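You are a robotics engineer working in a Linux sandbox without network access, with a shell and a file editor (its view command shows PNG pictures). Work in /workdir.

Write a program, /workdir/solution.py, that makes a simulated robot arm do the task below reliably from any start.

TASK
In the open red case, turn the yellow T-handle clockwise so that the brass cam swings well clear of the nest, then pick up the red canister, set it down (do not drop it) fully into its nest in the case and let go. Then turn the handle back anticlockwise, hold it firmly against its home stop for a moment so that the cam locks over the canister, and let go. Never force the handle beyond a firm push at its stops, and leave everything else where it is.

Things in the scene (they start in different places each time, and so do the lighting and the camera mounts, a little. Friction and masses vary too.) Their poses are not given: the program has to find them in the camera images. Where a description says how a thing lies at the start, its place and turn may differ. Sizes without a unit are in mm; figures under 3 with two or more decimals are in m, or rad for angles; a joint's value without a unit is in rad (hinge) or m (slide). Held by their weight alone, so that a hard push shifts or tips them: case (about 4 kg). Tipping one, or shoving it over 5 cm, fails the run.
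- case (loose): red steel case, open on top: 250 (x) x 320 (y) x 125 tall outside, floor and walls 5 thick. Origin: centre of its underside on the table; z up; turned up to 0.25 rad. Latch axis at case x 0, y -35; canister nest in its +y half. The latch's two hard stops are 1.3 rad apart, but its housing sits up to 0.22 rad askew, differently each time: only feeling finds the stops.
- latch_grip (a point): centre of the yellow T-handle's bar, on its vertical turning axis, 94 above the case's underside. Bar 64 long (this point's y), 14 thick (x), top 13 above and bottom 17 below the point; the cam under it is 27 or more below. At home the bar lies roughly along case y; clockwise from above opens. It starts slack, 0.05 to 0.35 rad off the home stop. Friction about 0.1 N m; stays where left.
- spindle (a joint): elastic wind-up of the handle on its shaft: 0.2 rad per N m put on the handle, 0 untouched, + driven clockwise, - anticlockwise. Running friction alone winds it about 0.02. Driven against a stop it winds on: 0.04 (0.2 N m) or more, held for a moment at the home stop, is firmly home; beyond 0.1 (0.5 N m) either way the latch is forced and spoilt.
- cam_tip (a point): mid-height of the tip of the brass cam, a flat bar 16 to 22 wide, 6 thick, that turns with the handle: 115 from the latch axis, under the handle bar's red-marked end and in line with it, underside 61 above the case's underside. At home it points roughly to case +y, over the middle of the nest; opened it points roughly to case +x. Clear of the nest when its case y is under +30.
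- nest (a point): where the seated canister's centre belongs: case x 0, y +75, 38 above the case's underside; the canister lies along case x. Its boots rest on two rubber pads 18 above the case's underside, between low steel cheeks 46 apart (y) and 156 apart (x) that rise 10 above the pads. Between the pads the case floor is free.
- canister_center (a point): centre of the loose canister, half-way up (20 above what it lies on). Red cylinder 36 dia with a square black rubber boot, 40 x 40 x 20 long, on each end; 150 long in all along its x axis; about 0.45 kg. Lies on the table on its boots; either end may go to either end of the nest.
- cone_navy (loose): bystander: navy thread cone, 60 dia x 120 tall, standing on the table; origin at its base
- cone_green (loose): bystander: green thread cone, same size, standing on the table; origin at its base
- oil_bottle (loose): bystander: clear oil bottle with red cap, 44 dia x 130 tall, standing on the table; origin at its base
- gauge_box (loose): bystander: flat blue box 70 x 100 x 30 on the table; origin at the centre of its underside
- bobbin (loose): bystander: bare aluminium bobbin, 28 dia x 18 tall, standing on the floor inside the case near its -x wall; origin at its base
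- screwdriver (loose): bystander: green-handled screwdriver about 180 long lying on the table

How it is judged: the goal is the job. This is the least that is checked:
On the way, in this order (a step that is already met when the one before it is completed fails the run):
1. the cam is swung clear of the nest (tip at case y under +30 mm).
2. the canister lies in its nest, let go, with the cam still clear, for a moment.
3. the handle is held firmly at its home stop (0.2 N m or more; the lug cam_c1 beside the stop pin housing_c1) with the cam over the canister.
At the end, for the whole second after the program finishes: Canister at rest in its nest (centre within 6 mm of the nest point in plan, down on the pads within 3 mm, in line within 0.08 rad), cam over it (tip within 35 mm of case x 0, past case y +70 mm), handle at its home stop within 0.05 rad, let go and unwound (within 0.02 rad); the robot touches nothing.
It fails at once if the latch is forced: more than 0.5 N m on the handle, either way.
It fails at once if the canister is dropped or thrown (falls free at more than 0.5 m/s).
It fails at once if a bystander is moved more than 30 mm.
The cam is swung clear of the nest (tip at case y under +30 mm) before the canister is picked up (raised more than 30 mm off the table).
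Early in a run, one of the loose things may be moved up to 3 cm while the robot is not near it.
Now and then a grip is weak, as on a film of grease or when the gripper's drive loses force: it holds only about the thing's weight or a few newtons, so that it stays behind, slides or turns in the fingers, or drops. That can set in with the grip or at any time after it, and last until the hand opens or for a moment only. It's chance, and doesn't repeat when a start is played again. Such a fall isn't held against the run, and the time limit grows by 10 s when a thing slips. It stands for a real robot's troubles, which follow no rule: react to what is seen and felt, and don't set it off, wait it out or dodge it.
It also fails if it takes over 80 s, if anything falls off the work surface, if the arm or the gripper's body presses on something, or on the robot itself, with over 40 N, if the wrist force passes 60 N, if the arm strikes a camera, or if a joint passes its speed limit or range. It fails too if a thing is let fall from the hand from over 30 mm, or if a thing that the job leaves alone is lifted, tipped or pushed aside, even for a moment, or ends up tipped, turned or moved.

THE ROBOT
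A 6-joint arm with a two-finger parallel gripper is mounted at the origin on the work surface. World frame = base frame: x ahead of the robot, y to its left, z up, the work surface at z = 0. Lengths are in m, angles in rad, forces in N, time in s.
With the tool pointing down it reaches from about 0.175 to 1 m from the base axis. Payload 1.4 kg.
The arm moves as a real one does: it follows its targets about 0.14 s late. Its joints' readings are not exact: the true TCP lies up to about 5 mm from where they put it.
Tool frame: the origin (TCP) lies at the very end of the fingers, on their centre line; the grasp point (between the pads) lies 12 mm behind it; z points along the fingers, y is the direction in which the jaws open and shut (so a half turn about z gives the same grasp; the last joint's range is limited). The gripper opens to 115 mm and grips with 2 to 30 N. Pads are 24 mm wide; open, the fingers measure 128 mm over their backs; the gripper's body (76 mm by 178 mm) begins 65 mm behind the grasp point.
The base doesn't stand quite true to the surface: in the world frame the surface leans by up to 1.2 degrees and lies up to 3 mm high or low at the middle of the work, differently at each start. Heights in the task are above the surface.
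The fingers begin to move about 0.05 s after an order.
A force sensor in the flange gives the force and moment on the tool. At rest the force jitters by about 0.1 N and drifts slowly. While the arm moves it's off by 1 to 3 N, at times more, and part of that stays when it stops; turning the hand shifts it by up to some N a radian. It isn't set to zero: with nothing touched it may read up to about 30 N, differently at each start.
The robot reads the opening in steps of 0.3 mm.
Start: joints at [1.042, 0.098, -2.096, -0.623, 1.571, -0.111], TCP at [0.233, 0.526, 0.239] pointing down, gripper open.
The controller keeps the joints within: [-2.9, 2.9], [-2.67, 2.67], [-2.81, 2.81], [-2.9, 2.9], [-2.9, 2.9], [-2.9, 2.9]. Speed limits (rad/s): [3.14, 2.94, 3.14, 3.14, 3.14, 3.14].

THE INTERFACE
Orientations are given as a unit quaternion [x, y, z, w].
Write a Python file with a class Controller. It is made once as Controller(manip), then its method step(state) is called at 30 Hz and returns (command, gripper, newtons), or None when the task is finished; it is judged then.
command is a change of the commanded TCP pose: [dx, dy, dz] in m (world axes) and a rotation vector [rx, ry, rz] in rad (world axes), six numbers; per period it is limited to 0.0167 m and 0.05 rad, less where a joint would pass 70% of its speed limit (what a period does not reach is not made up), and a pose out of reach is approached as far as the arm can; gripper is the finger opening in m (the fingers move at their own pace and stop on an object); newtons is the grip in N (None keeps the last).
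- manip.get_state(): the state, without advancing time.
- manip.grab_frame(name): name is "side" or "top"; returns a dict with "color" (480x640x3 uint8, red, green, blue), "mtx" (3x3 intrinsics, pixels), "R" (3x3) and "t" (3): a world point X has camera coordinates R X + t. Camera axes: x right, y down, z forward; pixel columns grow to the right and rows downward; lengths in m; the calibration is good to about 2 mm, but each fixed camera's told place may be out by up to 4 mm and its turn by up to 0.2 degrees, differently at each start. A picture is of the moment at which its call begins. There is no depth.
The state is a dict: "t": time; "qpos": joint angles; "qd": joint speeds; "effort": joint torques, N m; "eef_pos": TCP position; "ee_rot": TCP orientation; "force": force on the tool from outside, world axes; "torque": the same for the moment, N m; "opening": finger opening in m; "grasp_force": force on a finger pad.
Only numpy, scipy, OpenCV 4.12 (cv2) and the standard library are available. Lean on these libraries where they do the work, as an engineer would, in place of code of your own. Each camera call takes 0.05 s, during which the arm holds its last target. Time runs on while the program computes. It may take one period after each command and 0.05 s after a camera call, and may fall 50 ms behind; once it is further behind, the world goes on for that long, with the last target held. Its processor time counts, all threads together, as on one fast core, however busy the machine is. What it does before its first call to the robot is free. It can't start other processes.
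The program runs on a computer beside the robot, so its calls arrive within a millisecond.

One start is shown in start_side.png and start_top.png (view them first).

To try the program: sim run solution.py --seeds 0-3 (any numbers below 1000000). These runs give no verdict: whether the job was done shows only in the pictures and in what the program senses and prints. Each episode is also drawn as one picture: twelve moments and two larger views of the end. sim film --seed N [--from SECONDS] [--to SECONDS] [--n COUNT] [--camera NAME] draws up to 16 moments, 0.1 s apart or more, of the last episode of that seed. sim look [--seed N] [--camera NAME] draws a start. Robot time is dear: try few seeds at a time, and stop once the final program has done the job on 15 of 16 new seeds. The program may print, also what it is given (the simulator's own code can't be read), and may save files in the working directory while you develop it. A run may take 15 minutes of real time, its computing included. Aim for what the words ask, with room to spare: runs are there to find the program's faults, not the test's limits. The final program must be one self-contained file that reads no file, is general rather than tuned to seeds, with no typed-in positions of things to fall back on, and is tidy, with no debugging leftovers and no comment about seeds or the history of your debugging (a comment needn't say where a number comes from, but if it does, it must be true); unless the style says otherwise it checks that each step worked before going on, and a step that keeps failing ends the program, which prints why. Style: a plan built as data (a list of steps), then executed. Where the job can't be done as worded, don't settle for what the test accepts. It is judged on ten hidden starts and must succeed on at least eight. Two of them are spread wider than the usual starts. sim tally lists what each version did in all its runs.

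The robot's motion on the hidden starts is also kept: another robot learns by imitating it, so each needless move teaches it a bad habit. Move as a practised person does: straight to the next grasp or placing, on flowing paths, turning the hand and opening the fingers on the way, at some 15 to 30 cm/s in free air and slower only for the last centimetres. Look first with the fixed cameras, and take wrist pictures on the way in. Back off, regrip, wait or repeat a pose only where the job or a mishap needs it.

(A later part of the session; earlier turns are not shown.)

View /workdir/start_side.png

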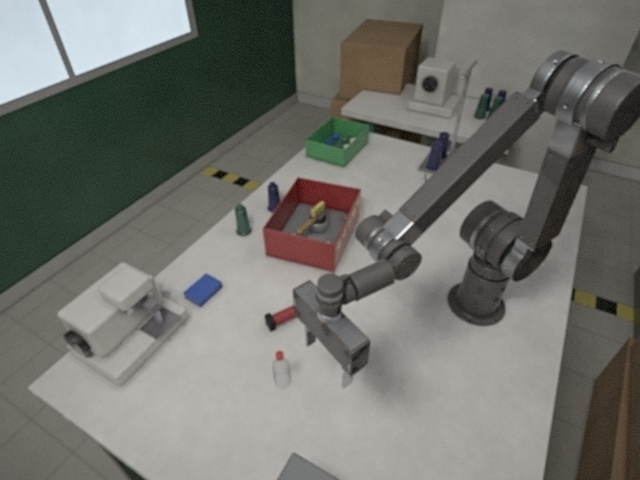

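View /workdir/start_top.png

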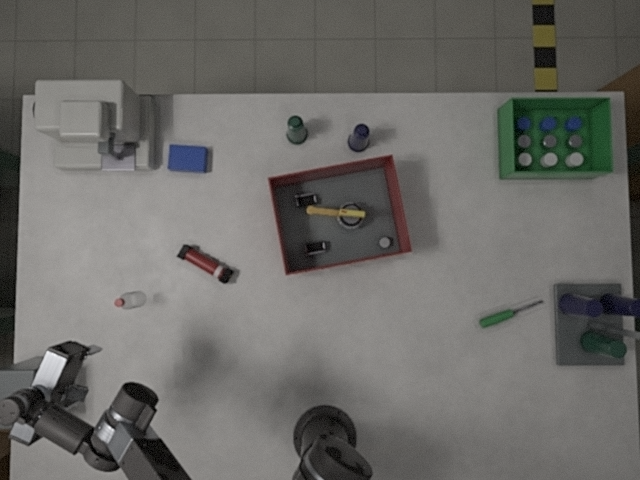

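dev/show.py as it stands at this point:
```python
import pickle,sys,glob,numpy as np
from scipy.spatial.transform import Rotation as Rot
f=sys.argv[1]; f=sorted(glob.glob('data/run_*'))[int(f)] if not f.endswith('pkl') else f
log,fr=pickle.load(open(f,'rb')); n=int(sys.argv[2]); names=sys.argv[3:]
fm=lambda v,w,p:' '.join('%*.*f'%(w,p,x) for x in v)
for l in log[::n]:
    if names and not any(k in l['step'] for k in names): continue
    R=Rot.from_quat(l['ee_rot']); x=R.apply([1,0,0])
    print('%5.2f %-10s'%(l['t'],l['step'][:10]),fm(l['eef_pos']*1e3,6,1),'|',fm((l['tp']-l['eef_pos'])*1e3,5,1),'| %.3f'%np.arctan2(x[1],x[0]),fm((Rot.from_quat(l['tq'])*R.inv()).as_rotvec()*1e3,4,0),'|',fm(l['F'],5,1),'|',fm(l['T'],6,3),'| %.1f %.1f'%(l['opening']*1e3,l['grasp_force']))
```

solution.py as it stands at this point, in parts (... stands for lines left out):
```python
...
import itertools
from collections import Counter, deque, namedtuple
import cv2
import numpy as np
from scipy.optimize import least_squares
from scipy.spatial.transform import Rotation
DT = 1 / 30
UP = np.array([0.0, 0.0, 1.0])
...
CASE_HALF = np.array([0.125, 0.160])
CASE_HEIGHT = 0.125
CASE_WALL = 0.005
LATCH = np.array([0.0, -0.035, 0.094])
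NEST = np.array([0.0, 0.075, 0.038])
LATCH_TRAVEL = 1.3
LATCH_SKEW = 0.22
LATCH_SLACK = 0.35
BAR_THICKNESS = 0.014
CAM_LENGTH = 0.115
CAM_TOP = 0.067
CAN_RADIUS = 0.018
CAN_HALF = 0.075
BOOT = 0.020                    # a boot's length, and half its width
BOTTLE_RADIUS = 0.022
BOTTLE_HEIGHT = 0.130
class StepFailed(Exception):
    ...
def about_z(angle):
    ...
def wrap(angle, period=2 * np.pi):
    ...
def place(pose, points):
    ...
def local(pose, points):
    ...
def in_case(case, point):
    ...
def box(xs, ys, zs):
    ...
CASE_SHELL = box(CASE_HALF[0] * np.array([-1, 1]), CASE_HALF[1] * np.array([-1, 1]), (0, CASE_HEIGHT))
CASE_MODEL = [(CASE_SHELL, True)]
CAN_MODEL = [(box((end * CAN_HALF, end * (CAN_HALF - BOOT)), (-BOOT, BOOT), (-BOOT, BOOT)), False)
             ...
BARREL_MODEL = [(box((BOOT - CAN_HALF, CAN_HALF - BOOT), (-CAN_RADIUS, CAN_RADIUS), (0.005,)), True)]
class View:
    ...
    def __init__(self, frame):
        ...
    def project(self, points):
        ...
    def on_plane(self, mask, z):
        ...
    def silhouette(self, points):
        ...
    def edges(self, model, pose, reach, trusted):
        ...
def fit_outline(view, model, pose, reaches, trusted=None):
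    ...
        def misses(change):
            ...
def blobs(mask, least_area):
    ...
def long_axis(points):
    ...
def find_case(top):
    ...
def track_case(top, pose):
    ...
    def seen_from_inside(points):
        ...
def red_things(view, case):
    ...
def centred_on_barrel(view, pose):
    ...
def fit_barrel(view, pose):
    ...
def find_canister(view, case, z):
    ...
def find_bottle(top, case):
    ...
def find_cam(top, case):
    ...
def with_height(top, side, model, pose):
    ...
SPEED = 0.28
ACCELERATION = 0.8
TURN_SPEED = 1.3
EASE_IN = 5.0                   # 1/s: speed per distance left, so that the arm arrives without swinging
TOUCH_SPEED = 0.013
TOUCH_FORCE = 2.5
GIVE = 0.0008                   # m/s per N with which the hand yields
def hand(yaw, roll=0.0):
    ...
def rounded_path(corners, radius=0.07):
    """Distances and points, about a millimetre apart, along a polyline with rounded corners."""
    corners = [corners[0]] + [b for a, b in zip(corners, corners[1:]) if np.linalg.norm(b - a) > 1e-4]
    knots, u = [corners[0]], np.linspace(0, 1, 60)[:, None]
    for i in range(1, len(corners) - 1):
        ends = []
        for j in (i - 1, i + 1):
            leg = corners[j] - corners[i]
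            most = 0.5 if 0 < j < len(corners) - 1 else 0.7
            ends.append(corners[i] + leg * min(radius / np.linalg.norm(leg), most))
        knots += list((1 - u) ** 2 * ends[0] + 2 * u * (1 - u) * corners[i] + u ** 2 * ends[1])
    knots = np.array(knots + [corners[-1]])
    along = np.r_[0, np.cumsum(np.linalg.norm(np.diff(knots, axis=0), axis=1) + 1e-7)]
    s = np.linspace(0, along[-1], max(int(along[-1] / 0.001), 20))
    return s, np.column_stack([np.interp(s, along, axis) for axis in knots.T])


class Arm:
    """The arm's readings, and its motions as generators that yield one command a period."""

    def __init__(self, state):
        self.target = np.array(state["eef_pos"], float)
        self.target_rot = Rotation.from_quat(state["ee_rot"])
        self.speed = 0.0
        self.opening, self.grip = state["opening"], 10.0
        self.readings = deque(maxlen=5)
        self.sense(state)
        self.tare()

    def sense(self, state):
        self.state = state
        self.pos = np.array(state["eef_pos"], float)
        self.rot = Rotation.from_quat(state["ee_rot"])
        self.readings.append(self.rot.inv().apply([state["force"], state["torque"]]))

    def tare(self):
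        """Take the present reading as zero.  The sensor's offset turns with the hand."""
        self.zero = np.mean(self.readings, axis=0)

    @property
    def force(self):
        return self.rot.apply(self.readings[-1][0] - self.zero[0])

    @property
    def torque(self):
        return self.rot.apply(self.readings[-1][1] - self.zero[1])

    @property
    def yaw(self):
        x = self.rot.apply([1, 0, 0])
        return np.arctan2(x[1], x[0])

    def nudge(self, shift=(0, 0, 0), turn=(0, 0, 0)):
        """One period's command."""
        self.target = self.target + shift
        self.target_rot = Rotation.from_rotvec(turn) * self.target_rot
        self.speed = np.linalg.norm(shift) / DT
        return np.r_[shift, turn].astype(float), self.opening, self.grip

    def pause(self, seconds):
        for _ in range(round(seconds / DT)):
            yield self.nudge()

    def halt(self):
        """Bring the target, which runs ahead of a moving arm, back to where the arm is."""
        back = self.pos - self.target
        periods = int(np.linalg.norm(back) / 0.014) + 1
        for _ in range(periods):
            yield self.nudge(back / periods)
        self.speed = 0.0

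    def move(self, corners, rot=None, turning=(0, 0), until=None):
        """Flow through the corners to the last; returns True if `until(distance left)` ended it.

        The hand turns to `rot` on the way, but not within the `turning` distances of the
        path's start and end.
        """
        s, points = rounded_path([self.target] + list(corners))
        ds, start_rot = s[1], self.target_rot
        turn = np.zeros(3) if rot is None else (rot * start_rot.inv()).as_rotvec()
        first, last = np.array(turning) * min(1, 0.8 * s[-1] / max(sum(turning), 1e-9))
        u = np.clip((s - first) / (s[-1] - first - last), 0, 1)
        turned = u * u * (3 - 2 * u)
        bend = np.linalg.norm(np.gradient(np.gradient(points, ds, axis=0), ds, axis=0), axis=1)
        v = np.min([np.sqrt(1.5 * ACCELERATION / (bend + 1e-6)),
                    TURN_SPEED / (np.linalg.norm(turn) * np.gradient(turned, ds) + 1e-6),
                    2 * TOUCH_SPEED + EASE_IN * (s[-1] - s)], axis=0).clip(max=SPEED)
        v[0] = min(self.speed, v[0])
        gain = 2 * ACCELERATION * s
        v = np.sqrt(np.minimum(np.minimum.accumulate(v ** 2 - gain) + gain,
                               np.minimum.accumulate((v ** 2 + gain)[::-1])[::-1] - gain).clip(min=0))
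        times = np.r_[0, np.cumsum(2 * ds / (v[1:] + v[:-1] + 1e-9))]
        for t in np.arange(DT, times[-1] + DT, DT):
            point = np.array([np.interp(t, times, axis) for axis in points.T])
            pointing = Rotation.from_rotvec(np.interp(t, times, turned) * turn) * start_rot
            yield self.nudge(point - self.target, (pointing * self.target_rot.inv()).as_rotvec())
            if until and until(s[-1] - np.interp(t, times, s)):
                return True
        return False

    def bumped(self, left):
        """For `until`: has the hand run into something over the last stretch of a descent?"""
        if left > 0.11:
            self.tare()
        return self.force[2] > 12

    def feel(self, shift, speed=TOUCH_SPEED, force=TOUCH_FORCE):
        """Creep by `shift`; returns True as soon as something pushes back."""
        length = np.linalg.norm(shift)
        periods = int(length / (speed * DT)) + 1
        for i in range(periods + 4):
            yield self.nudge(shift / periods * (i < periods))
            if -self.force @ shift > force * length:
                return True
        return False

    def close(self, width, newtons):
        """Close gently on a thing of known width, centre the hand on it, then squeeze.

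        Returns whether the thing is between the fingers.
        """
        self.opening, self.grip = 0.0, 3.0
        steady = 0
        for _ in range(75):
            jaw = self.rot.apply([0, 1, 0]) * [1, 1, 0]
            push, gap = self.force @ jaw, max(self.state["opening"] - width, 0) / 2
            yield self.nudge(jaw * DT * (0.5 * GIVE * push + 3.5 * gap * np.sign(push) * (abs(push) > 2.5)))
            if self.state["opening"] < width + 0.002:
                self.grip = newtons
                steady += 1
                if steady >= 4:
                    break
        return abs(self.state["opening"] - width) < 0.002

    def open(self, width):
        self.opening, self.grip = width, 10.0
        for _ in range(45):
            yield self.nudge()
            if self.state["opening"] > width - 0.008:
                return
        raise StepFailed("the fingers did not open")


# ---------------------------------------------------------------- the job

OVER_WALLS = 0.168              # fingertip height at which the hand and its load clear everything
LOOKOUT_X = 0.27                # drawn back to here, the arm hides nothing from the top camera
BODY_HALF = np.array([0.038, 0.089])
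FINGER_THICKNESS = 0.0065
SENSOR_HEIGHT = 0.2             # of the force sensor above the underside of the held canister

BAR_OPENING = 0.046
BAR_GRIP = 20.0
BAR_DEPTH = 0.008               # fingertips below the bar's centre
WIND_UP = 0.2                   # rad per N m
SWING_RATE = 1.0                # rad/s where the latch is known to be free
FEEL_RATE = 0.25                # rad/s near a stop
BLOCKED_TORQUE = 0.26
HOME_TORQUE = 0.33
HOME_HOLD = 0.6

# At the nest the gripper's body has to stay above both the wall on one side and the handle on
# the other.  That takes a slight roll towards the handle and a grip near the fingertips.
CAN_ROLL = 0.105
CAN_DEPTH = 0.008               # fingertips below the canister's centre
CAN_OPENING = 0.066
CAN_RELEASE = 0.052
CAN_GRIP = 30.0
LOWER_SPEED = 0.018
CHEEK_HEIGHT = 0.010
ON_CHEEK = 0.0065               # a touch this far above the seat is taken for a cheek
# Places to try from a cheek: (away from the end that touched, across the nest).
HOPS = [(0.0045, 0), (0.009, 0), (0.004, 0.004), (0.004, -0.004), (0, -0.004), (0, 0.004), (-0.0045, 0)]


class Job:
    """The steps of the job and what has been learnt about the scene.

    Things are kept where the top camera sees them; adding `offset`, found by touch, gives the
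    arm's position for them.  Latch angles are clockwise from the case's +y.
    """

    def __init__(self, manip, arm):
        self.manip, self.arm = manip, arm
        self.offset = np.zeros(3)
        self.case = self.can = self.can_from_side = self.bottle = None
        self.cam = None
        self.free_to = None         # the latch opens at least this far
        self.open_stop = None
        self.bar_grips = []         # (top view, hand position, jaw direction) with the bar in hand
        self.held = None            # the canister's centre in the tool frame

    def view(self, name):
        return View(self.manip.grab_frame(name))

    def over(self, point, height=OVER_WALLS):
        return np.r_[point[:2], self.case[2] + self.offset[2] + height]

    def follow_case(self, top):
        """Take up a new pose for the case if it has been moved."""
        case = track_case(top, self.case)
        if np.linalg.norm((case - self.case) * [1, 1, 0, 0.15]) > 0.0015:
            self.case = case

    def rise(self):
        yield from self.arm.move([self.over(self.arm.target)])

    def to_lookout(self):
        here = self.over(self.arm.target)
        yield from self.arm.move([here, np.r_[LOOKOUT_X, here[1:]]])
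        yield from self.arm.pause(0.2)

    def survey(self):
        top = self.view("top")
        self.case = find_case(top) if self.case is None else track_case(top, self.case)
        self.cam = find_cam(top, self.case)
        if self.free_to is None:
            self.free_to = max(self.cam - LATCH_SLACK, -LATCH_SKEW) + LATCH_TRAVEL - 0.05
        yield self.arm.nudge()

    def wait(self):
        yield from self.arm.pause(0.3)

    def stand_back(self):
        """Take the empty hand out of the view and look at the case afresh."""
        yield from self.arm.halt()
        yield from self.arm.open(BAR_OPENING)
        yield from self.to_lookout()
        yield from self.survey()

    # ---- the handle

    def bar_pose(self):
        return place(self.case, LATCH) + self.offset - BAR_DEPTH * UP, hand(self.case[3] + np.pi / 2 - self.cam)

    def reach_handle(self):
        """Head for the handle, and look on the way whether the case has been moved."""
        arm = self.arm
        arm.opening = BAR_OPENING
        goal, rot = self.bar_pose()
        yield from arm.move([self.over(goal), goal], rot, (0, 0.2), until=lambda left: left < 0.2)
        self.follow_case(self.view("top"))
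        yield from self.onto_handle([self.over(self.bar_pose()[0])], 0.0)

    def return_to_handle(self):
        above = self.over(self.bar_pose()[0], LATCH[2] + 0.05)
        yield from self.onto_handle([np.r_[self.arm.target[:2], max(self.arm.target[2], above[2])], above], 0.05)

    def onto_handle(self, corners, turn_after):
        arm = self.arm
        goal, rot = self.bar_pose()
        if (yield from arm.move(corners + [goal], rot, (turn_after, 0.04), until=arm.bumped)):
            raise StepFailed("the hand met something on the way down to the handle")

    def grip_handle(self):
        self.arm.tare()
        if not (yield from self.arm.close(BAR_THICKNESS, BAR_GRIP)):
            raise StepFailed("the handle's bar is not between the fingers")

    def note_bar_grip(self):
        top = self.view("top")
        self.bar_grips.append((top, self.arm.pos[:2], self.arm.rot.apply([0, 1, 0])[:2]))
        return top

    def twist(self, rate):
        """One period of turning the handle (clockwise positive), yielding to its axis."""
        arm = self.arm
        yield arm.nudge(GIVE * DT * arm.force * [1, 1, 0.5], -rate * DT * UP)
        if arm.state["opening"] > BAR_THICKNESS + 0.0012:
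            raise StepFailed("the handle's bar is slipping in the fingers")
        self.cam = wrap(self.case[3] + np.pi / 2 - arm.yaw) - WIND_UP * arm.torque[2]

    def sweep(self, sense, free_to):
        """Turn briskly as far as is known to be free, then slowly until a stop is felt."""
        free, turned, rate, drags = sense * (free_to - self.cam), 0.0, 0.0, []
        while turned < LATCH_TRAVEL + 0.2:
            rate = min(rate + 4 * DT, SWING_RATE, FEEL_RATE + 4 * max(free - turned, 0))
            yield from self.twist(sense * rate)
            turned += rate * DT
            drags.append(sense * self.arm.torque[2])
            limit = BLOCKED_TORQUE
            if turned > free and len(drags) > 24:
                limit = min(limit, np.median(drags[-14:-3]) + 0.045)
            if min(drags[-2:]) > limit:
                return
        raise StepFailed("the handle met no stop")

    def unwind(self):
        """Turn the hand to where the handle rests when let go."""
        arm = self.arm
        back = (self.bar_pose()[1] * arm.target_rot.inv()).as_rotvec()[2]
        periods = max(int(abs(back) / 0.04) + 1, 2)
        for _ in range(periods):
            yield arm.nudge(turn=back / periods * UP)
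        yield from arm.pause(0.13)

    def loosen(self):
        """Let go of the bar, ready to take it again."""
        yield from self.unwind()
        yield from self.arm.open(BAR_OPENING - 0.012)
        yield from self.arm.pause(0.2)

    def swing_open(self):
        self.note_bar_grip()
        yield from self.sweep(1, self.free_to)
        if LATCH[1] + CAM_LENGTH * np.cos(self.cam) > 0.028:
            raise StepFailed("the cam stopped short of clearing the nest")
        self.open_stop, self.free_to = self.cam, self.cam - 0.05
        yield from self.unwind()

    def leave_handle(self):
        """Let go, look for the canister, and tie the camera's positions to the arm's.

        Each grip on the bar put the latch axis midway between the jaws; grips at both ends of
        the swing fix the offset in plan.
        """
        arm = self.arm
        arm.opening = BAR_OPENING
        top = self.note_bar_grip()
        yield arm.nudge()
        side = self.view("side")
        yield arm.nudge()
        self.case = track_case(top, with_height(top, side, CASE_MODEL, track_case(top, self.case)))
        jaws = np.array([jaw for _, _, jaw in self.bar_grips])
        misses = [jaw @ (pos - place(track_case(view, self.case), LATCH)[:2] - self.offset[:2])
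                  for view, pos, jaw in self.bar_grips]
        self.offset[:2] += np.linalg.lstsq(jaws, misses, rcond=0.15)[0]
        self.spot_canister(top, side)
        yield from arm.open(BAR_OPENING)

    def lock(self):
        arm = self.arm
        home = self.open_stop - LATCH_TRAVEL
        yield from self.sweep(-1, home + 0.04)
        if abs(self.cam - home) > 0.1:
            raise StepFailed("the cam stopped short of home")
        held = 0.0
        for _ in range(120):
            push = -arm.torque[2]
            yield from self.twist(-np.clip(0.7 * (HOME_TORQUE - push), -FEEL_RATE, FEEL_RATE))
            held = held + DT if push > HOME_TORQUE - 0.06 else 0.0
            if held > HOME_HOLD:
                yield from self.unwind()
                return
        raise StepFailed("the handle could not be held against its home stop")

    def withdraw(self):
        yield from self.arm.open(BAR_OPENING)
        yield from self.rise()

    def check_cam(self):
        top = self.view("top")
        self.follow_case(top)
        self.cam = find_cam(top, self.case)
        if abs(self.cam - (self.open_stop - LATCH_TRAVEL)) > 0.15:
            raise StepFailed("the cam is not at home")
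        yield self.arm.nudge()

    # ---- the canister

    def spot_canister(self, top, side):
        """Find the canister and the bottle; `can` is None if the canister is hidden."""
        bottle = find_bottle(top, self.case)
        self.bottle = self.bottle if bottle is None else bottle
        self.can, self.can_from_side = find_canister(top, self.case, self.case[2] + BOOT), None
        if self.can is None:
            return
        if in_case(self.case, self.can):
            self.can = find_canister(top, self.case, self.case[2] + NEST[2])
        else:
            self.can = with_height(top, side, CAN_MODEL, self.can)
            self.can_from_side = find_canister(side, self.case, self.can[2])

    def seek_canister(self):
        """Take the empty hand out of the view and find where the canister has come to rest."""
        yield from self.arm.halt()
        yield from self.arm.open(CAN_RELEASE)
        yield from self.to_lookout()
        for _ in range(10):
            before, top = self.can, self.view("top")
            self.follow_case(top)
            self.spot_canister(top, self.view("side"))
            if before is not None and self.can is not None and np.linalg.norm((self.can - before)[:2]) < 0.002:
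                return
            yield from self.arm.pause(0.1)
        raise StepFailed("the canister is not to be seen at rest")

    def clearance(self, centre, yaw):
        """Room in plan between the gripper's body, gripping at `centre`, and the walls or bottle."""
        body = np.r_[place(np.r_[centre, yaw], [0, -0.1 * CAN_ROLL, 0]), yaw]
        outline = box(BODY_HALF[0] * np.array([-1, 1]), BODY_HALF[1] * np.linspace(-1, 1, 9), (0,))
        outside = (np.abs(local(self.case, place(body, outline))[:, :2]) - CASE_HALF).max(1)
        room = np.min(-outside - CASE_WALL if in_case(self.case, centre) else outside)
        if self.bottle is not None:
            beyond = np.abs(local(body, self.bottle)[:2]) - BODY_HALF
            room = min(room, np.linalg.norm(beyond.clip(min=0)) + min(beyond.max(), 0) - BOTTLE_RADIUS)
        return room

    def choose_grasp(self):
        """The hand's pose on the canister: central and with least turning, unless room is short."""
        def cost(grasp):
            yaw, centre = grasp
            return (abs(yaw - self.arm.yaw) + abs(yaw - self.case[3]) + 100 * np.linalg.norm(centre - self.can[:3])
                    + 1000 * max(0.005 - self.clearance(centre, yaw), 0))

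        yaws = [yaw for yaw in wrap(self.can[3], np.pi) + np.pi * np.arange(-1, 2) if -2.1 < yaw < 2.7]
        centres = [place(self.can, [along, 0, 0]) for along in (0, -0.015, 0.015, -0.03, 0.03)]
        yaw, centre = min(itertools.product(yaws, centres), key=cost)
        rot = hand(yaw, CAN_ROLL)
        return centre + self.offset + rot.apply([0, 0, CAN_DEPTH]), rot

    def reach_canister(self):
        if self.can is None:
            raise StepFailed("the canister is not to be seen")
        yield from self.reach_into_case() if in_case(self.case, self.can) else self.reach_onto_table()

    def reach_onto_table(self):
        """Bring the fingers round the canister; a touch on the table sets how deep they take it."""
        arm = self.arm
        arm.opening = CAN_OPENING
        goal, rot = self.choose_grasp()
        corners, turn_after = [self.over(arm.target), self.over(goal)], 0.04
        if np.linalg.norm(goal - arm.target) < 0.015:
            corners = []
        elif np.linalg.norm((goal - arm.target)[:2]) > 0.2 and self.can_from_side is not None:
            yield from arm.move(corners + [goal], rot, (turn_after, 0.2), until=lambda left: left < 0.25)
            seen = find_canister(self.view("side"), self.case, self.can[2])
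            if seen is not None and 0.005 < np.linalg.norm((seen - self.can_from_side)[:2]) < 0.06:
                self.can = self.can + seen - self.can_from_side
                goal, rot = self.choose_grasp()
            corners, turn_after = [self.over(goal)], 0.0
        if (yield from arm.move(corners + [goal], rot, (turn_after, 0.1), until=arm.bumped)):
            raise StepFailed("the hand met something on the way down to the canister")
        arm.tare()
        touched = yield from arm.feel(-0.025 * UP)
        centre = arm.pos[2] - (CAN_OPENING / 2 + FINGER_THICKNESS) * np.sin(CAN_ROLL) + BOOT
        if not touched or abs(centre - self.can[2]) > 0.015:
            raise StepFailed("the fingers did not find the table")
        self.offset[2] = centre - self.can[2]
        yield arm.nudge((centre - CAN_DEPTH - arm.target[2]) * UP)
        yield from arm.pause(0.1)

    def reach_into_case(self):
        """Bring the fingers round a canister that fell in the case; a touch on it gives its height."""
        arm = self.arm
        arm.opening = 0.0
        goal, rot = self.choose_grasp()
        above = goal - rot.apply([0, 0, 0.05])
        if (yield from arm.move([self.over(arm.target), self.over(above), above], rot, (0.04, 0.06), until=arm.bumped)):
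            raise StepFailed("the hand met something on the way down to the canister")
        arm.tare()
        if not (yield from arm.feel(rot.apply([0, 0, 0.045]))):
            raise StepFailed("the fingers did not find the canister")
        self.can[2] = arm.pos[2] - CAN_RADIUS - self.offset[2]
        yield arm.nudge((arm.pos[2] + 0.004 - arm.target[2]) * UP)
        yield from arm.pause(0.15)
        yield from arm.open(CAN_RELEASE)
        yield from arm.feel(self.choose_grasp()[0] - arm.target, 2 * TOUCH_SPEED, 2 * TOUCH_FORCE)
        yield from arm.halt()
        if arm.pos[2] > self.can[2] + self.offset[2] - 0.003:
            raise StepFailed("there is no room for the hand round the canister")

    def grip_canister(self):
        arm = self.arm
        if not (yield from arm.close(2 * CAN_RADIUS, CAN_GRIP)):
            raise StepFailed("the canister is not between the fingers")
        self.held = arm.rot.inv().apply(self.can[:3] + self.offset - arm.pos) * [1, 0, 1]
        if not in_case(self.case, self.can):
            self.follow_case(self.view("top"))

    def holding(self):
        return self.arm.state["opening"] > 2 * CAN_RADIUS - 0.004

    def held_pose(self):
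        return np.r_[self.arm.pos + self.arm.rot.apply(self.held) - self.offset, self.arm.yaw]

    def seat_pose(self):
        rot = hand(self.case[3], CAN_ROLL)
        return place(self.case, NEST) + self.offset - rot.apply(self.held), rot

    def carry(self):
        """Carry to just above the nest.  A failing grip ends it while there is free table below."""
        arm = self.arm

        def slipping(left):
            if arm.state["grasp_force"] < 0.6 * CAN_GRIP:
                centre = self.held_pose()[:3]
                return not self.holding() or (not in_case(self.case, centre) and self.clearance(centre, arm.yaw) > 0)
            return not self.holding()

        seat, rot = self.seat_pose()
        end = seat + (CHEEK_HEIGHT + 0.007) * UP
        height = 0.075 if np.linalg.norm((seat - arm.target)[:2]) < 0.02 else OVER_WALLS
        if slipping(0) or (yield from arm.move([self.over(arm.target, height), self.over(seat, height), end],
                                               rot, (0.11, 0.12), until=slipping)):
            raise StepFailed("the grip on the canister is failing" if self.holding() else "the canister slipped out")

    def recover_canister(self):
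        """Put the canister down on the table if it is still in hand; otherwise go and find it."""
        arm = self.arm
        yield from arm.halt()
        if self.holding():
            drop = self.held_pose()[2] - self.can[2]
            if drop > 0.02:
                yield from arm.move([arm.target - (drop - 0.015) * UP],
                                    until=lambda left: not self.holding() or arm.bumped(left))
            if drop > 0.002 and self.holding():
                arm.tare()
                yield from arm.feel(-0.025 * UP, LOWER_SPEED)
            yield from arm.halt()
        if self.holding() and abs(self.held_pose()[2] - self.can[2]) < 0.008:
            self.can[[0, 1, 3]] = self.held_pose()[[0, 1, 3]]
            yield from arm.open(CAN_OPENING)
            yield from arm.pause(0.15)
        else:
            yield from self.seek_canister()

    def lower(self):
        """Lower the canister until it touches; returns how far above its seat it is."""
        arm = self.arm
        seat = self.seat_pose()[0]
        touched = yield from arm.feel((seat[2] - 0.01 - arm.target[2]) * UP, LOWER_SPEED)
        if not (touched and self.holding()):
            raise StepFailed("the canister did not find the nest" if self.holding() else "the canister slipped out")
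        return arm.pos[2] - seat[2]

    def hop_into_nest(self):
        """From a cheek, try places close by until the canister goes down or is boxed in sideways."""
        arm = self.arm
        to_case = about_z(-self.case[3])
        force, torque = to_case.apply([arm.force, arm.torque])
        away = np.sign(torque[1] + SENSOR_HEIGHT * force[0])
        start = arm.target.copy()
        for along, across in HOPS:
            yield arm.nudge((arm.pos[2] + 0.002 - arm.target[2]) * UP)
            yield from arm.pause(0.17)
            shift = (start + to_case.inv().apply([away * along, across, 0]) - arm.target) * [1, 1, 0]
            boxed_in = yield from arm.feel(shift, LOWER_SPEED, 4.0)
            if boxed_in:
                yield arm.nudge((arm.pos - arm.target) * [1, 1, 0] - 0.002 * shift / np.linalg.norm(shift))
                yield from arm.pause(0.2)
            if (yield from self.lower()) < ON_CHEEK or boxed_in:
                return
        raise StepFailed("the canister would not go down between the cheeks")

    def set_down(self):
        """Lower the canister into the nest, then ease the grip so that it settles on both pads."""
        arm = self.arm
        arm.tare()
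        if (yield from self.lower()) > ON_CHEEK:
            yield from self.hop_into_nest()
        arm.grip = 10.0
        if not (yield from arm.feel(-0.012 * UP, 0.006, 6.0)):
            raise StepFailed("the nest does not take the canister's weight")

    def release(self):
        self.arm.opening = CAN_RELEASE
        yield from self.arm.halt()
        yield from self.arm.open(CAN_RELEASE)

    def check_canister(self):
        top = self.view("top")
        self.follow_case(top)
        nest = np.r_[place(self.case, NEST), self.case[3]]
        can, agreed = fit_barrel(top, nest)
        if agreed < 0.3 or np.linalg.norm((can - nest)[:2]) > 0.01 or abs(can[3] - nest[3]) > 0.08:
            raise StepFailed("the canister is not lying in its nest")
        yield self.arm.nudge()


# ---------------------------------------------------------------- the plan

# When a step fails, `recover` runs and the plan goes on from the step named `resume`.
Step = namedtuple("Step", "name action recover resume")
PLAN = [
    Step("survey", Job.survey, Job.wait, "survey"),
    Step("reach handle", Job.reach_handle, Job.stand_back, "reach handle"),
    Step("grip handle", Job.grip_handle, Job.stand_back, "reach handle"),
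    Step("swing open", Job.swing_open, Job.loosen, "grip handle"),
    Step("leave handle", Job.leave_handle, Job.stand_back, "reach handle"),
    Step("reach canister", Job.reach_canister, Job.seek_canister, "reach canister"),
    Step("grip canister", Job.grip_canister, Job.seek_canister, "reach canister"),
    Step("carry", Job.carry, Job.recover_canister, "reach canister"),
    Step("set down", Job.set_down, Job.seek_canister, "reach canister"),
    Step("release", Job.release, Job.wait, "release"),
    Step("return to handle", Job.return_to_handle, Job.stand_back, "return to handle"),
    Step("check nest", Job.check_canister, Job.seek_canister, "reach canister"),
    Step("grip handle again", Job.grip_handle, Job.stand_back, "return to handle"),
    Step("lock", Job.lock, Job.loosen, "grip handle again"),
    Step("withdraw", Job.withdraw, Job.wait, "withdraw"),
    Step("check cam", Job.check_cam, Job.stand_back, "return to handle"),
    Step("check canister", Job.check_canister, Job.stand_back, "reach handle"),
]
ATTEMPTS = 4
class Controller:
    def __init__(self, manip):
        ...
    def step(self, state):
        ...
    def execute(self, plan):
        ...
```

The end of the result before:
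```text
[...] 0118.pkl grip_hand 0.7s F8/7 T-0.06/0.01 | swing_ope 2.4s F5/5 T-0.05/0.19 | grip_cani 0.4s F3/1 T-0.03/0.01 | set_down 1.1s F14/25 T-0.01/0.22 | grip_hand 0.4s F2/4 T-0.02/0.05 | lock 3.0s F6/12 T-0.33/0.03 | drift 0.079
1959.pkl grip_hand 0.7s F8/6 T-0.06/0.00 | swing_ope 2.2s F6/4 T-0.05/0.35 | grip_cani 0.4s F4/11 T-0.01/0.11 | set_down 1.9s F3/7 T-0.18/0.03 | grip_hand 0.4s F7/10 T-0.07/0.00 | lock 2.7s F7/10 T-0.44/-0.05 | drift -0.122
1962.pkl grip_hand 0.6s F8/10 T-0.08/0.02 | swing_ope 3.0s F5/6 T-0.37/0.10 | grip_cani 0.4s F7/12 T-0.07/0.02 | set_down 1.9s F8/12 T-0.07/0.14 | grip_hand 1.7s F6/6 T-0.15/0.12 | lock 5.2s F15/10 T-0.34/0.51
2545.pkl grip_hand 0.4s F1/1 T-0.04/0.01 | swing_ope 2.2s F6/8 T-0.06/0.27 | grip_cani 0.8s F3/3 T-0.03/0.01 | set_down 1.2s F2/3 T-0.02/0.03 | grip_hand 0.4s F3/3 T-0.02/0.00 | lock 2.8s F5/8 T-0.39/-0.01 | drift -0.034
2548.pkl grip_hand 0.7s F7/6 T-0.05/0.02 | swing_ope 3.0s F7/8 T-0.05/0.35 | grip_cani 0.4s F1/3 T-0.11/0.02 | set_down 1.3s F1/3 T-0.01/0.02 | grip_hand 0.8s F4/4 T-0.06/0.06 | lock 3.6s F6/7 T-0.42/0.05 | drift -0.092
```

```bash
cd /workdir; cat > dev/tq.py <<'E'
import pickle,sys,glob,numpy as np,cv2
from scipy.spatial.transform import Rotation as Rot
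out=[]
for f in sorted(glob.glob('data/run_*'))[int(sys.argv[1]):]:
    log,fr=pickle.load(open(f,'rb')); im=np.full((330,480,3),255,np.uint8)
    z0=None
    for v in np.arange(-.6,.61,.1): cv2.line(im,(0,int(165-v*260)),(480,int(165-v*260)),(200,200,200) if abs(v)>.01 else (0,0,0))
    for l in log:
        R=Rot.from_quat(l['ee_rot']); x=R.apply([1,0,0]); y=np.arctan2(x[1],x[0]); T=R.inv().apply(l['torque'])[2]*-1
        if z0 is None: z0=T
        c={'swing_open':(255,0,0),'lock':(0,0,255)}.get(l['step'])
        if c is None and (l['grasp_force']>0.1): continue
        cv2.circle(im,(int(120+y*170),int(165-(T-z0)*260)),1,c or (0,170,0),-1)
        if c: cv2.circle(im,(int(120+y*170),int(165-l['effort'][5]*260)),1,(255,200,100) if c[0] else (150,150,255),-1)
    cv2.putText(im,f[-8:-4],(5,20),0,.6,(0,0,0)); out.append(im)
while len(out)%4: out.append(out[0]*0)
cv2.imwrite('dev/z.png',np.vstack([np.hstack(out[i:i+4]) for i in range(0,len(out),4)]))
E
python3 dev/tq.py -8; python3 dev/show.py data/run_1799213994_21962.pkl 3 swing lock again leave
```

View /workdir/dev/z.png

```text
 4.15 swing_open  627.0  -73.9   86.4 |  -0.5  -0.1  -0.3 | 1.239   -0    1  -14 |  -0.5  -0.7   2.2 |  0.009  0.328 -0.063 | 14.2 19.8
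 4.25 swing_open  626.9  -73.9   86.4 |  -0.5  -0.1  -0.2 | 1.232   -0    1  -60 |  -0.6  -0.5   2.1 | -0.047  0.270 -0.036 | 14.2 19.8
 4.35 swing_open  626.9  -74.0   86.4 |  -0.5  -0.1  -0.2 | 1.198   -0    1 -118 |  -0.4  -0.8   1.6 | -0.170  0.149  0.095 | 14.2 19.8
 4.45 swing_open  627.0  -74.0   86.4 |  -0.6  -0.2  -0.2 | 1.130    0    1 -149 |   0.4  -2.0   0.4 | -0.269 -0.179  0.080 | 14.2 19.8
 4.55 swing_open  627.0  -74.1   86.5 |  -0.5  -0.2  -0.2 | 1.039    0    1 -159 |   1.4  -1.5  -1.1 | -0.353 -0.557  0.050 | 14.2 19.8
 4.65 swing_open  627.1  -74.1   86.5 |  -0.5  -0.3  -0.4 | 0.941    1    2 -161 |   2.3  -2.4  -2.7 | -0.463 -0.918  0.020 | 13.8 19.9
 4.75 swing_open  627.2  -74.2   86.6 |  -0.3  -0.4  -0.6 | 0.842    1    2 -162 |   3.3  -1.3  -4.5 | -0.629 -1.251  0.003 | 13.8 19.9
 4.85 swing_open  627.2  -74.3   86.6 |  -0.1  -0.4  -0.8 | 0.742    1    2 -162 |   1.8  -0.5  -4.9 | -0.637 -1.005 -0.040 | 13.8 19.9
 4.95 swing_open  627.3  -74.4   86.6 |  -0.1  -0.2  -1.0 | 0.642    2    2 -160 |   1.2   0.2  -5.2 | -0.825 -1.116 -0.086 | 13.8 19.9
 5.05 swing_open  627.5  -74.6   86.6 |  -0.4  -0.0  -1.2 | 0.544    2    2 -134 |  -1.2  -0.0  -3.2 | -0.902 -0.799 -0.125 | 13.8 19.9
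 5.15 swing_open  627.6  -74.7   86.6 |  -0.7   0.1  -1.3 | 0.459    3    2  -96 |  -3.0   0.1  -2.4 | -1.011 -0.680 -0.163 | 13.8 19.9
 5.25 swing_open  627.7  -74.9   86.6 |  -0.9   0.4  -1.4 | 0.397    3    2  -65 |  -2.7   1.2  -2.8 | -1.053 -0.696 -0.198 | 13.8 19.9
 5.35 swing_open  627.7  -75.0   86.6 |  -1.1   0.5  -1.5 | 0.355    3    3  -48 |  -2.3   1.4  -4.0 | -1.114 -0.729 -0.224 | 13.8 19.9
 5.45 swing_open  627.7  -75.0   86.6 |  -1.3   0.7  -1.7 | 0.325    3    3  -43 |  -1.9   1.5  -4.3 | -1.158 -0.798 -0.218 | 13.8 19.9
 5.55 swing_open  627.7  -75.0   86.6 |  -1.4   0.9  -1.9 | 0.299    4    3  -41 |  -2.2   1.3  -4.3 | -1.226 -0.913 -0.240 | 13.8 19.9
 5.65 swing_open  627.7  -75.1   86.6 |  -1.6   1.0  -2.0 | 0.273    4    4  -41 |  -2.2   1.4  -3.1 | -1.274 -0.889 -0.253 | 13.8 19.9
 5.75 swing_open  627.7  -75.1   86.6 |  -1.8   1.2  -2.1 | 0.248    4    4  -41 |  -1.8   1.3  -3.1 | -1.328 -0.944 -0.264 | 13.8 19.9
 5.85 swing_open  627.7  -75.1   86.6 |  -1.9   1.3  -2.3 | 0.223    4    5  -41 |  -1.2   1.3  -3.5 | -1.371 -0.994 -0.265 | 13.8 19.9
 5.95 swing_open  627.6  -75.2   86.6 |  -1.9   1.5  -2.4 | 0.198    5    5  -40 |  -0.9   1.7  -3.2 | -1.419 -1.017 -0.266 | 13.8 19.9
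 6.05 swing_open  627.6  -75.2   86.6 |  -2.0   1.7  -2.4 | 0.173    5    5  -40 |  -2.0   2.7  -1.6 | -1.300 -0.831 -0.287 | 13.8 19.9
 6.15 swing_open  627.6  -75.2   86.6 |  -2.2   1.9  -2.5 | 0.148    5    6  -40 |  -1.7   1.6  -1.7 | -1.427 -0.928 -0.298 | 13.8 20.0
 6.25 swing_open  627.5  -75.2   86.6 |  -2.3   2.1  -2.6 | 0.122    5    6  -40 |  -1.4   2.4  -1.9 | -1.502 -1.005 -0.324 | 13.8 20.0
 6.35 swing_open  627.5  -75.3   86.6 |  -2.4   2.3  -2.7 | 0.097    5    6  -40 |  -1.0   2.3  -1.7 | -1.529 -1.063 -0.314 | 13.8 20.0
 6.45 swing_open  627.4  -75.2   86.5 |  -2.4   2.5  -2.6 | 0.072    5    6  -39 |  -2.0   3.6   0.6 | -1.339 -0.877 -0.328 | 13.8 20.0
 6.55 swing_open  627.4  -75.2   86.5 |  -2.6   2.7  -2.6 | 0.047    6    7  -39 |  -2.4   2.8   0.6 | -1.519 -0.876 -0.327 | 13.8 20.0
 6.65 swing_open  627.4  -75.3   86.5 |  -2.7   3.0  -2.6 | 0.021    6    7  -39 |  -1.8   2.6   0.3 | -1.582 -0.962 -0.345 | 13.8 20.0
 6.75 swing_open  627.4  -75.3   86.5 |  -2.8   3.3  -2.6 | -0.004    6    7  -38 |  -1.1   3.0   0.9 | -1.698 -1.031 -0.360 | 13.8 20.0
 6.85 swing_open  627.3  -75.2   86.5 |  -2.9   3.4  -2.4 | -0.029    6    7  -39 |  -2.8   3.6   2.9 | -1.533 -0.764 -0.304 | 13.8 20.0
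 6.95 swing_open  627.2  -75.0   86.5 |  -2.8   3.3  -2.4 | -0.054    7    7  -37 |  -3.0   3.3   2.7 | -1.674 -0.699 -0.195 | 13.8 20.0
 7.05 swing_open  626.9  -74.8   86.5 |  -2.6   3.0  -2.4 | -0.076    6    7  -14 |  -3.1   3.9   2.9 | -1.627 -0.647 -0.129 | 13.8 20.0
 7.20 leave_hand  626.8  -74.7   86.5 |  -2.5   2.9  -2.4 | -0.089    6    7   -1 |  -3.3   3.5   2.6 | -1.678 -0.591 -0.075 | 13.8 20.1
 7.40 leave_hand  624.5  -71.8   84.3 |  -0.1   0.1  -0.2 | -0.090    0    1   -0 |  -7.7  11.6   0.4 | -0.224 -0.156 -0.473 | 36.4 0.0
16.50 grip_handl  625.7  -73.8   86.1 |  -0.4  -0.8  -1.3 | -0.093    0    1   -1 |   0.1   0.1   0.1 |  0.003  0.004 -0.003 | 51.9 0.0
16.60 grip_handl  625.8  -74.0   86.0 |  -0.5  -0.6  -1.1 | -0.093    0    2   -1 |  -0.1   0.3   0.3 |  0.001 -0.009 -0.006 | 48.5 0.0
16.70 grip_handl  625.8  -74.2   86.0 |  -0.6  -0.3  -1.2 | -0.093    0    2   -0 |  -0.3   0.3   0.3 | -0.000 -0.009 -0.011 | 34.7 0.0
16.80 grip_handl  625.7  -74.4   86.0 |  -0.5  -0.2  -1.2 | -0.093    0    2   -0 |  -0.2   0.4   0.5 |  0.002  0.004 -0.012 | 19.2 0.0
16.90 grip_handl  625.7  -74.9   85.9 |  -0.5   0.2  -1.1 | -0.093    2    2   -0 |  -1.4  -0.7   2.7 | -0.096  0.154  0.121 | 14.8 18.8
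17.00 lock        625.8  -74.9   85.9 |  -0.7   0.2  -0.9 | -0.093    1    2   26 |  -2.0  -0.3   4.4 | -0.019  0.317  0.117 | 14.8 18.8
17.10 lock        625.8  -74.9   85.9 |  -0.9   0.1  -0.7 | -0.079    1    3   79 |  -1.0  -0.6   4.3 | -0.040  0.123  0.101 | 14.8 18.9
17.20 lock        625.7  -74.9   85.9 |  -1.0   0.1  -0.5 | -0.034    1    3  131 |  -2.3  -0.2   5.7 |  0.001  0.462  0.053 | 14.2 19.6
17.30 lock        625.6  -74.8   85.8 |  -1.1   0.1  -0.0 | 0.044    0    2  154 |  -3.0   0.5   9.3 |  0.252  0.728 -0.054 | 13.8 19.9
17.40 lock        625.5  -74.7   85.8 |  -1.1  -0.0   0.2 | 0.138   -0    3  159 |   0.5  -0.7   7.2 |  0.264  0.396 -0.022 | 13.8 19.9
17.50 lock        625.4  -74.6   85.9 |  -0.7  -0.2   0.3 | 0.237   -1    3  161 |   4.7  -0.4   2.2 |  0.224 -0.234  0.016 | 13.8 19.9
17.60 lock        625.3  -74.6   85.9 |  -0.2  -0.3   0.4 | 0.337   -1    2  161 |   6.1  -1.1   1.3 |  0.285 -0.293  0.065 | 13.8 19.9
17.70 lock        625.3  -74.5   85.9 |   0.3  -0.4   0.5 | 0.436   -1    2  161 |   6.1  -0.4   2.8 |  0.351 -0.190  0.101 | 13.8 19.9
17.80 lock        625.4  -74.4   85.9 |   0.8  -0.4   0.6 | 0.536   -2    1  161 |   6.9   0.5   2.8 |  0.486  0.117  0.155 | 13.8 20.0
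17.90 lock        625.4  -74.4   85.9 |   1.3  -0.4   0.7 | 0.636   -2    0  161 |   6.3   0.9   2.7 |  0.591  0.438  0.176 | 13.8 20.0
18.00 lock        625.5  -74.4   85.9 |   1.7  -0.3   0.8 | 0.736   -2   -1  161 |   5.9   2.1   3.1 |  0.704  0.778  0.218 | 13.8 20.0
18.10 lock        625.6  -74.3   85.9 |   2.0  -0.1   1.1 | 0.836   -3   -2  162 |   3.6   3.4   5.4 |  0.842  1.357  0.251 | 13.8 20.0
18.20 lock        625.6  -74.3   85.9 |   2.1   0.2   1.3 | 0.935   -3   -3  143 |   3.2   3.5   6.7 |  0.904  1.797  0.287 | 14.2 20.1
18.30 lock        625.6  -74.2   85.8 |   2.4   0.4   1.7 | 1.025   -3   -3  106 |   2.4   4.0   7.3 |  0.733  2.045  0.326 | 14.2 20.1
18.40 lock        625.7  -74.2   85.8 |   2.5   0.7   1.9 | 1.092   -2   -4   73 |   2.3   4.1   7.6 |  0.586  2.198  0.327 | 14.2 20.1
18.50 lock        625.7  -74.1   85.8 |   2.7   0.9   2.3 | 1.138   -2   -5   52 |   2.1   3.1   7.5 |  0.442  2.308  0.356 | 14.2 20.1
18.60 lock        625.7  -74.1   85.8 |   2.8   1.1   2.6 | 1.170   -2   -5   45 |   1.8   3.3   7.4 |  0.317  2.391  0.359 | 14.2 20.1
18.70 lock        625.7  -74.0   85.8 |   3.0   1.3   2.9 | 1.197   -1   -6   43 |   2.0   2.6   7.9 |  0.198  2.446  0.353 | 14.2 20.1
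18.80 lock        625.6  -74.0   85.8 |   3.1   1.4   3.2 | 1.222   -1   -7   43 |   2.1   2.0   7.0 |  0.078  2.431  0.370 | 14.2 20.1
18.90 lock        625.6  -73.9   85.9 |   3.4   1.5   3.4 | 1.247   -1   -7   43 |   3.0   1.9   5.4 | -0.107  2.199  0.377 | 13.8 20.1
19.00 lock        625.5  -73.9   85.9 |   3.7   1.6   3.5 | 1.272   -0   -8   43 |   3.9   1.4   4.5 | -0.193  2.180  0.390 | 13.8 20.0
19.10 lock        625.6  -73.9   85.9 |   4.0   1.8   3.7 | 1.297   -0   -9   44 |   3.2   1.8   4.1 | -0.247  2.293  0.402 | 13.8 20.0
19.20 lock        625.6  -73.8   85.9 |   4.2   1.8   3.9 | 1.321   -0  -10   44 |   2.7   1.6   3.8 | -0.334  2.390  0.384 | 13.8 20.0
19.30 lock        625.7  -73.8   86.0 |   4.3   1.9   3.9 | 1.346   -0  -10   48 |   5.2   2.2   1.8 | -0.299  1.924  0.298 | 13.8 20.0
19.40 lock        625.9  -73.7   86.0 |   4.1   1.7   3.9 | 1.372   -0  -10   33 |   6.8   1.1  -1.4 | -0.447  1.652  0.179 | 13.8 20.1
19.50 lock        625.9  -73.6   86.0 |   4.1   1.7   3.9 | 1.392   -0  -10   13 |   7.4   1.7  -1.8 | -0.436  1.578  0.130 | 14.2 20.1
19.60 lock        626.5  -73.2   86.5 |   3.4   1.3   3.4 | 1.400   -2   -9    5 |  13.8   6.1  -0.4 | -0.076  0.282  0.515 | 17.9 0.0
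19.70 lock        628.8  -72.7   88.2 |   1.1   0.8   1.7 | 1.403   -1   -3    2 |  13.6   5.9  -0.3 | -0.095  0.299  0.514 | 30.3 0.0
19.80 lock        629.8  -72.2   89.1 |   0.2   0.3   0.8 | 1.405   -1   -1    1 |  13.3   5.6  -0.5 | -0.094  0.285  0.491 | 33.7 0.0
19.90 grip_handl  629.9  -71.9   89.6 |   0.0   0.0   0.3 | 1.405   -1   -0    0 |  -0.1  -0.0  -0.2 |  0.016  0.000 -0.002 | 34.0 0.0
20.00 grip_handl  630.0  -71.8   89.8 |  -0.1  -0.1   0.1 | 1.405   -1    0    0 |  -0.1  -0.3   0.1 |  0.008  0.015  0.014 | 26.6 0.0
20.10 grip_handl  629.7  -71.8   89.8 |  -1.3   0.1   0.1 | 1.405   -0   -1    0 |  -6.0   0.2   3.1 |  0.036  1.187 -0.042 | 21.2 3.0
20.20 grip_handl  628.9  -71.7   89.7 |  -1.9   0.2   0.2 | 1.405   -1   -1    0 |  -5.4  -0.3   4.1 | -0.038  1.160 -0.040 | 19.9 3.0
20.30 grip_handl  627.5  -71.4   89.7 |  -1.4   0.1   0.2 | 1.405   -0   -2    0 |  -5.7  -0.0   3.5 | -0.084  1.180 -0.023 | 17.2 3.0
20.40 grip_handl  626.4  -71.2   89.8 |  -0.5  -0.0   0.0 | 1.405   -0   -1    0 |  -1.2  -1.1  -0.3 | -0.215  0.426 -0.108 | 14.8 18.8
20.50 lock        626.2  -71.1   89.9 |  -0.2  -0.2  -0.1 | 1.405   -0   -0   13 |   2.2  -1.5  -2.8 | -0.280 -0.192 -0.093 | 14.8 18.7
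20.60 lock        626.2  -71.1   89.9 |  -0.1  -0.4  -0.2 | 1.412   -0   -0   32 |   1.4  -1.8  -3.2 | -0.294 -0.128 -0.132 | 15.2 18.8
20.70 lock        626.2  -71.1   89.9 |   0.1  -0.5  -0.3 | 1.430   -0   -0   38 |   1.6  -1.9  -3.1 | -0.298 -0.011 -0.192 | 15.2 19.1
20.80 lock        626.2  -71.1   89.9 |   0.2  -0.7  -0.5 | 1.454   -0   -0   39 |   1.3  -2.1  -3.5 | -0.272  0.124 -0.260 | 15.2 19.4
20.90 lock        626.2  -71.1   89.9 |   0.2  -0.7  -0.5 | 1.475   -1    0  -70 |   0.7  -1.4  -2.6 | -0.138  0.248 -0.311 | 15.5 19.7
21.00 lock        626.2  -71.2   89.9 |   0.1  -0.6  -0.5 | 1.443   -1    0  -39 |   0.5  -0.7  -2.2 | -0.105  0.180 -0.205 | 15.2 19.2
21.10 lock        626.3  -71.3   89.9 |   0.1  -0.5  -0.5 | 1.416   -1    0  -12 |  -0.0  -1.5  -2.0 | -0.264  0.172 -0.132 | 15.2 9.7
21.20 lock        626.8  -71.3   90.2 |  -0.4  -0.5  -0.8 | 1.408   -1    2   -4 |   0.4  -0.3   0.0 | -0.005  0.004  0.022 | 22.9 0.0
21.30 lock        626.9  -71.3   90.3 |  -0.6  -0.4  -0.9 | 1.406   -1    3   -2 |   0.5  -0.1   0.0 |  0.005  0.030  0.026 | 32.4 0.0
21.40 lock        626.9  -71.3   90.2 |  -0.5  -0.4  -0.7 | 1.405   -1    2   -1 |   0.5  -0.0  -0.4 | -0.000  0.026  0.027 | 33.7 0.0
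21.50 grip_handl  626.8  -71.5   89.9 |  -0.4  -0.3  -0.5 | 1.405   -1    2   -0 |   0.2   0.0   0.0 | -0.007 -0.004 -0.012 | 33.4 0.0
21.60 grip_handl  626.6  -71.6   89.7 |  -0.3  -0.2  -0.3 | 1.405   -1    1   -0 |  -0.0  -0.0   0.3 | -0.022 -0.012 -0.016 | 21.9 0.0
21.70 grip_handl  626.5  -71.6   89.6 |  -0.2  -0.1  -0.2 | 1.404   -1    0    0 |  -2.8   0.9   3.2 |  0.096  0.574 -0.127 | 15.2 18.7
21.80 lock        626.5  -71.6   89.6 |  -0.5  -0.0  -0.1 | 1.404   -1    0   13 |  -2.7   0.7   3.8 |  0.105  0.557 -0.134 | 15.2 18.7
21.90 lock        626.5  -71.6   89.6 |  -0.7   0.0   0.0 | 1.410   -1    0   32 |  -2.7   0.5   3.7 |  0.118  0.595 -0.145 | 15.2 18.8
22.00 lock        626.4  -71.6   89.6 |  -0.9   0.0   0.2 | 1.429   -1    0   39 |  -2.5   0.9   4.6 |  0.177  0.544 -0.208 | 15.2 19.0
22.10 lock        626.2  -71.5   89.6 |  -0.8   0.0   0.3 | 1.452   -1    0    3 |  -0.1   0.8   2.7 |  0.199  0.112 -0.280 | 15.2 19.3
22.20 lock        625.9  -71.5   89.7 |  -0.5  -0.0   0.2 | 1.461   -1    0  -65 |   3.6   0.2  -1.4 |  0.158 -0.535 -0.281 | 15.5 19.3
22.30 lock        625.9  -71.5   89.7 |  -0.4  -0.1   0.2 | 1.422   -1    0  -26 |   4.8   0.0  -2.1 |  0.065 -0.878 -0.153 | 15.2 18.7
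22.40 lock        625.8  -71.5   89.8 |  -0.4  -0.0   0.2 | 1.403   -1    0   -7 |   3.8  -0.5  -1.5 | -0.213 -0.662 -0.044 | 15.5 2.4
22.50 lock        625.3  -71.5   89.6 |   0.1   0.0   0.3 | 1.398   -0   -1   -2 |   0.0   0.2   0.0 | -0.025  0.003  0.007 | 27.0 0.0
22.60 lock        625.2  -71.5   89.7 |   0.3  -0.0   0.2 | 1.397   -0   -1   -1 |   0.1   0.4   0.3 | -0.019 -0.005  0.002 | 33.0 0.0
22.70 grip_handl  625.2  -71.5   89.8 |   0.3  -0.0   0.1 | 1.396   -0   -0   -0 |  -0.0  -0.0  -0.2 |  0.002 -0.006 -0.005 | 34.0 0.0
22.80 grip_handl  625.2  -71.5   89.8 |   0.2  -0.0   0.1 | 1.396   -0   -0   -0 |   0.1  -0.0  -0.1 |  0.002 -0.005 -0.002 | 30.7 0.0
22.90 grip_handl  625.3  -71.4   89.9 |   0.4  -0.1   0.0 | 1.396   -1   -0    0 |   4.0  -0.1  -0.4 | -0.081 -0.813 -0.051 | 16.9 2.4
23.00 grip_handl  625.6  -71.5   90.1 |   0.4  -0.1  -0.2 | 1.396   -1    1    1 |   5.4  -0.5  -5.5 | -0.207 -0.896 -0.151 | 14.5 19.1
23.10 lock        625.7  -71.5   90.1 |   0.8  -0.2  -0.4 | 1.396   -1    0   22 |   4.7  -0.7  -5.9 | -0.210 -0.827 -0.150 | 14.5 19.1
23.20 lock        625.8  -71.5   90.1 |   1.0  -0.2  -0.6 | 1.406   -1   -0   36 |   3.5  -0.6  -5.4 | -0.173 -0.524 -0.193 | 14.8 19.3
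23.30 lock        626.1  -71.6   90.0 |   0.7  -0.1  -0.6 | 1.427   -1   -0   40 |  -1.1   0.2  -0.0 | -0.027  0.390 -0.286 | 14.8 19.6
```

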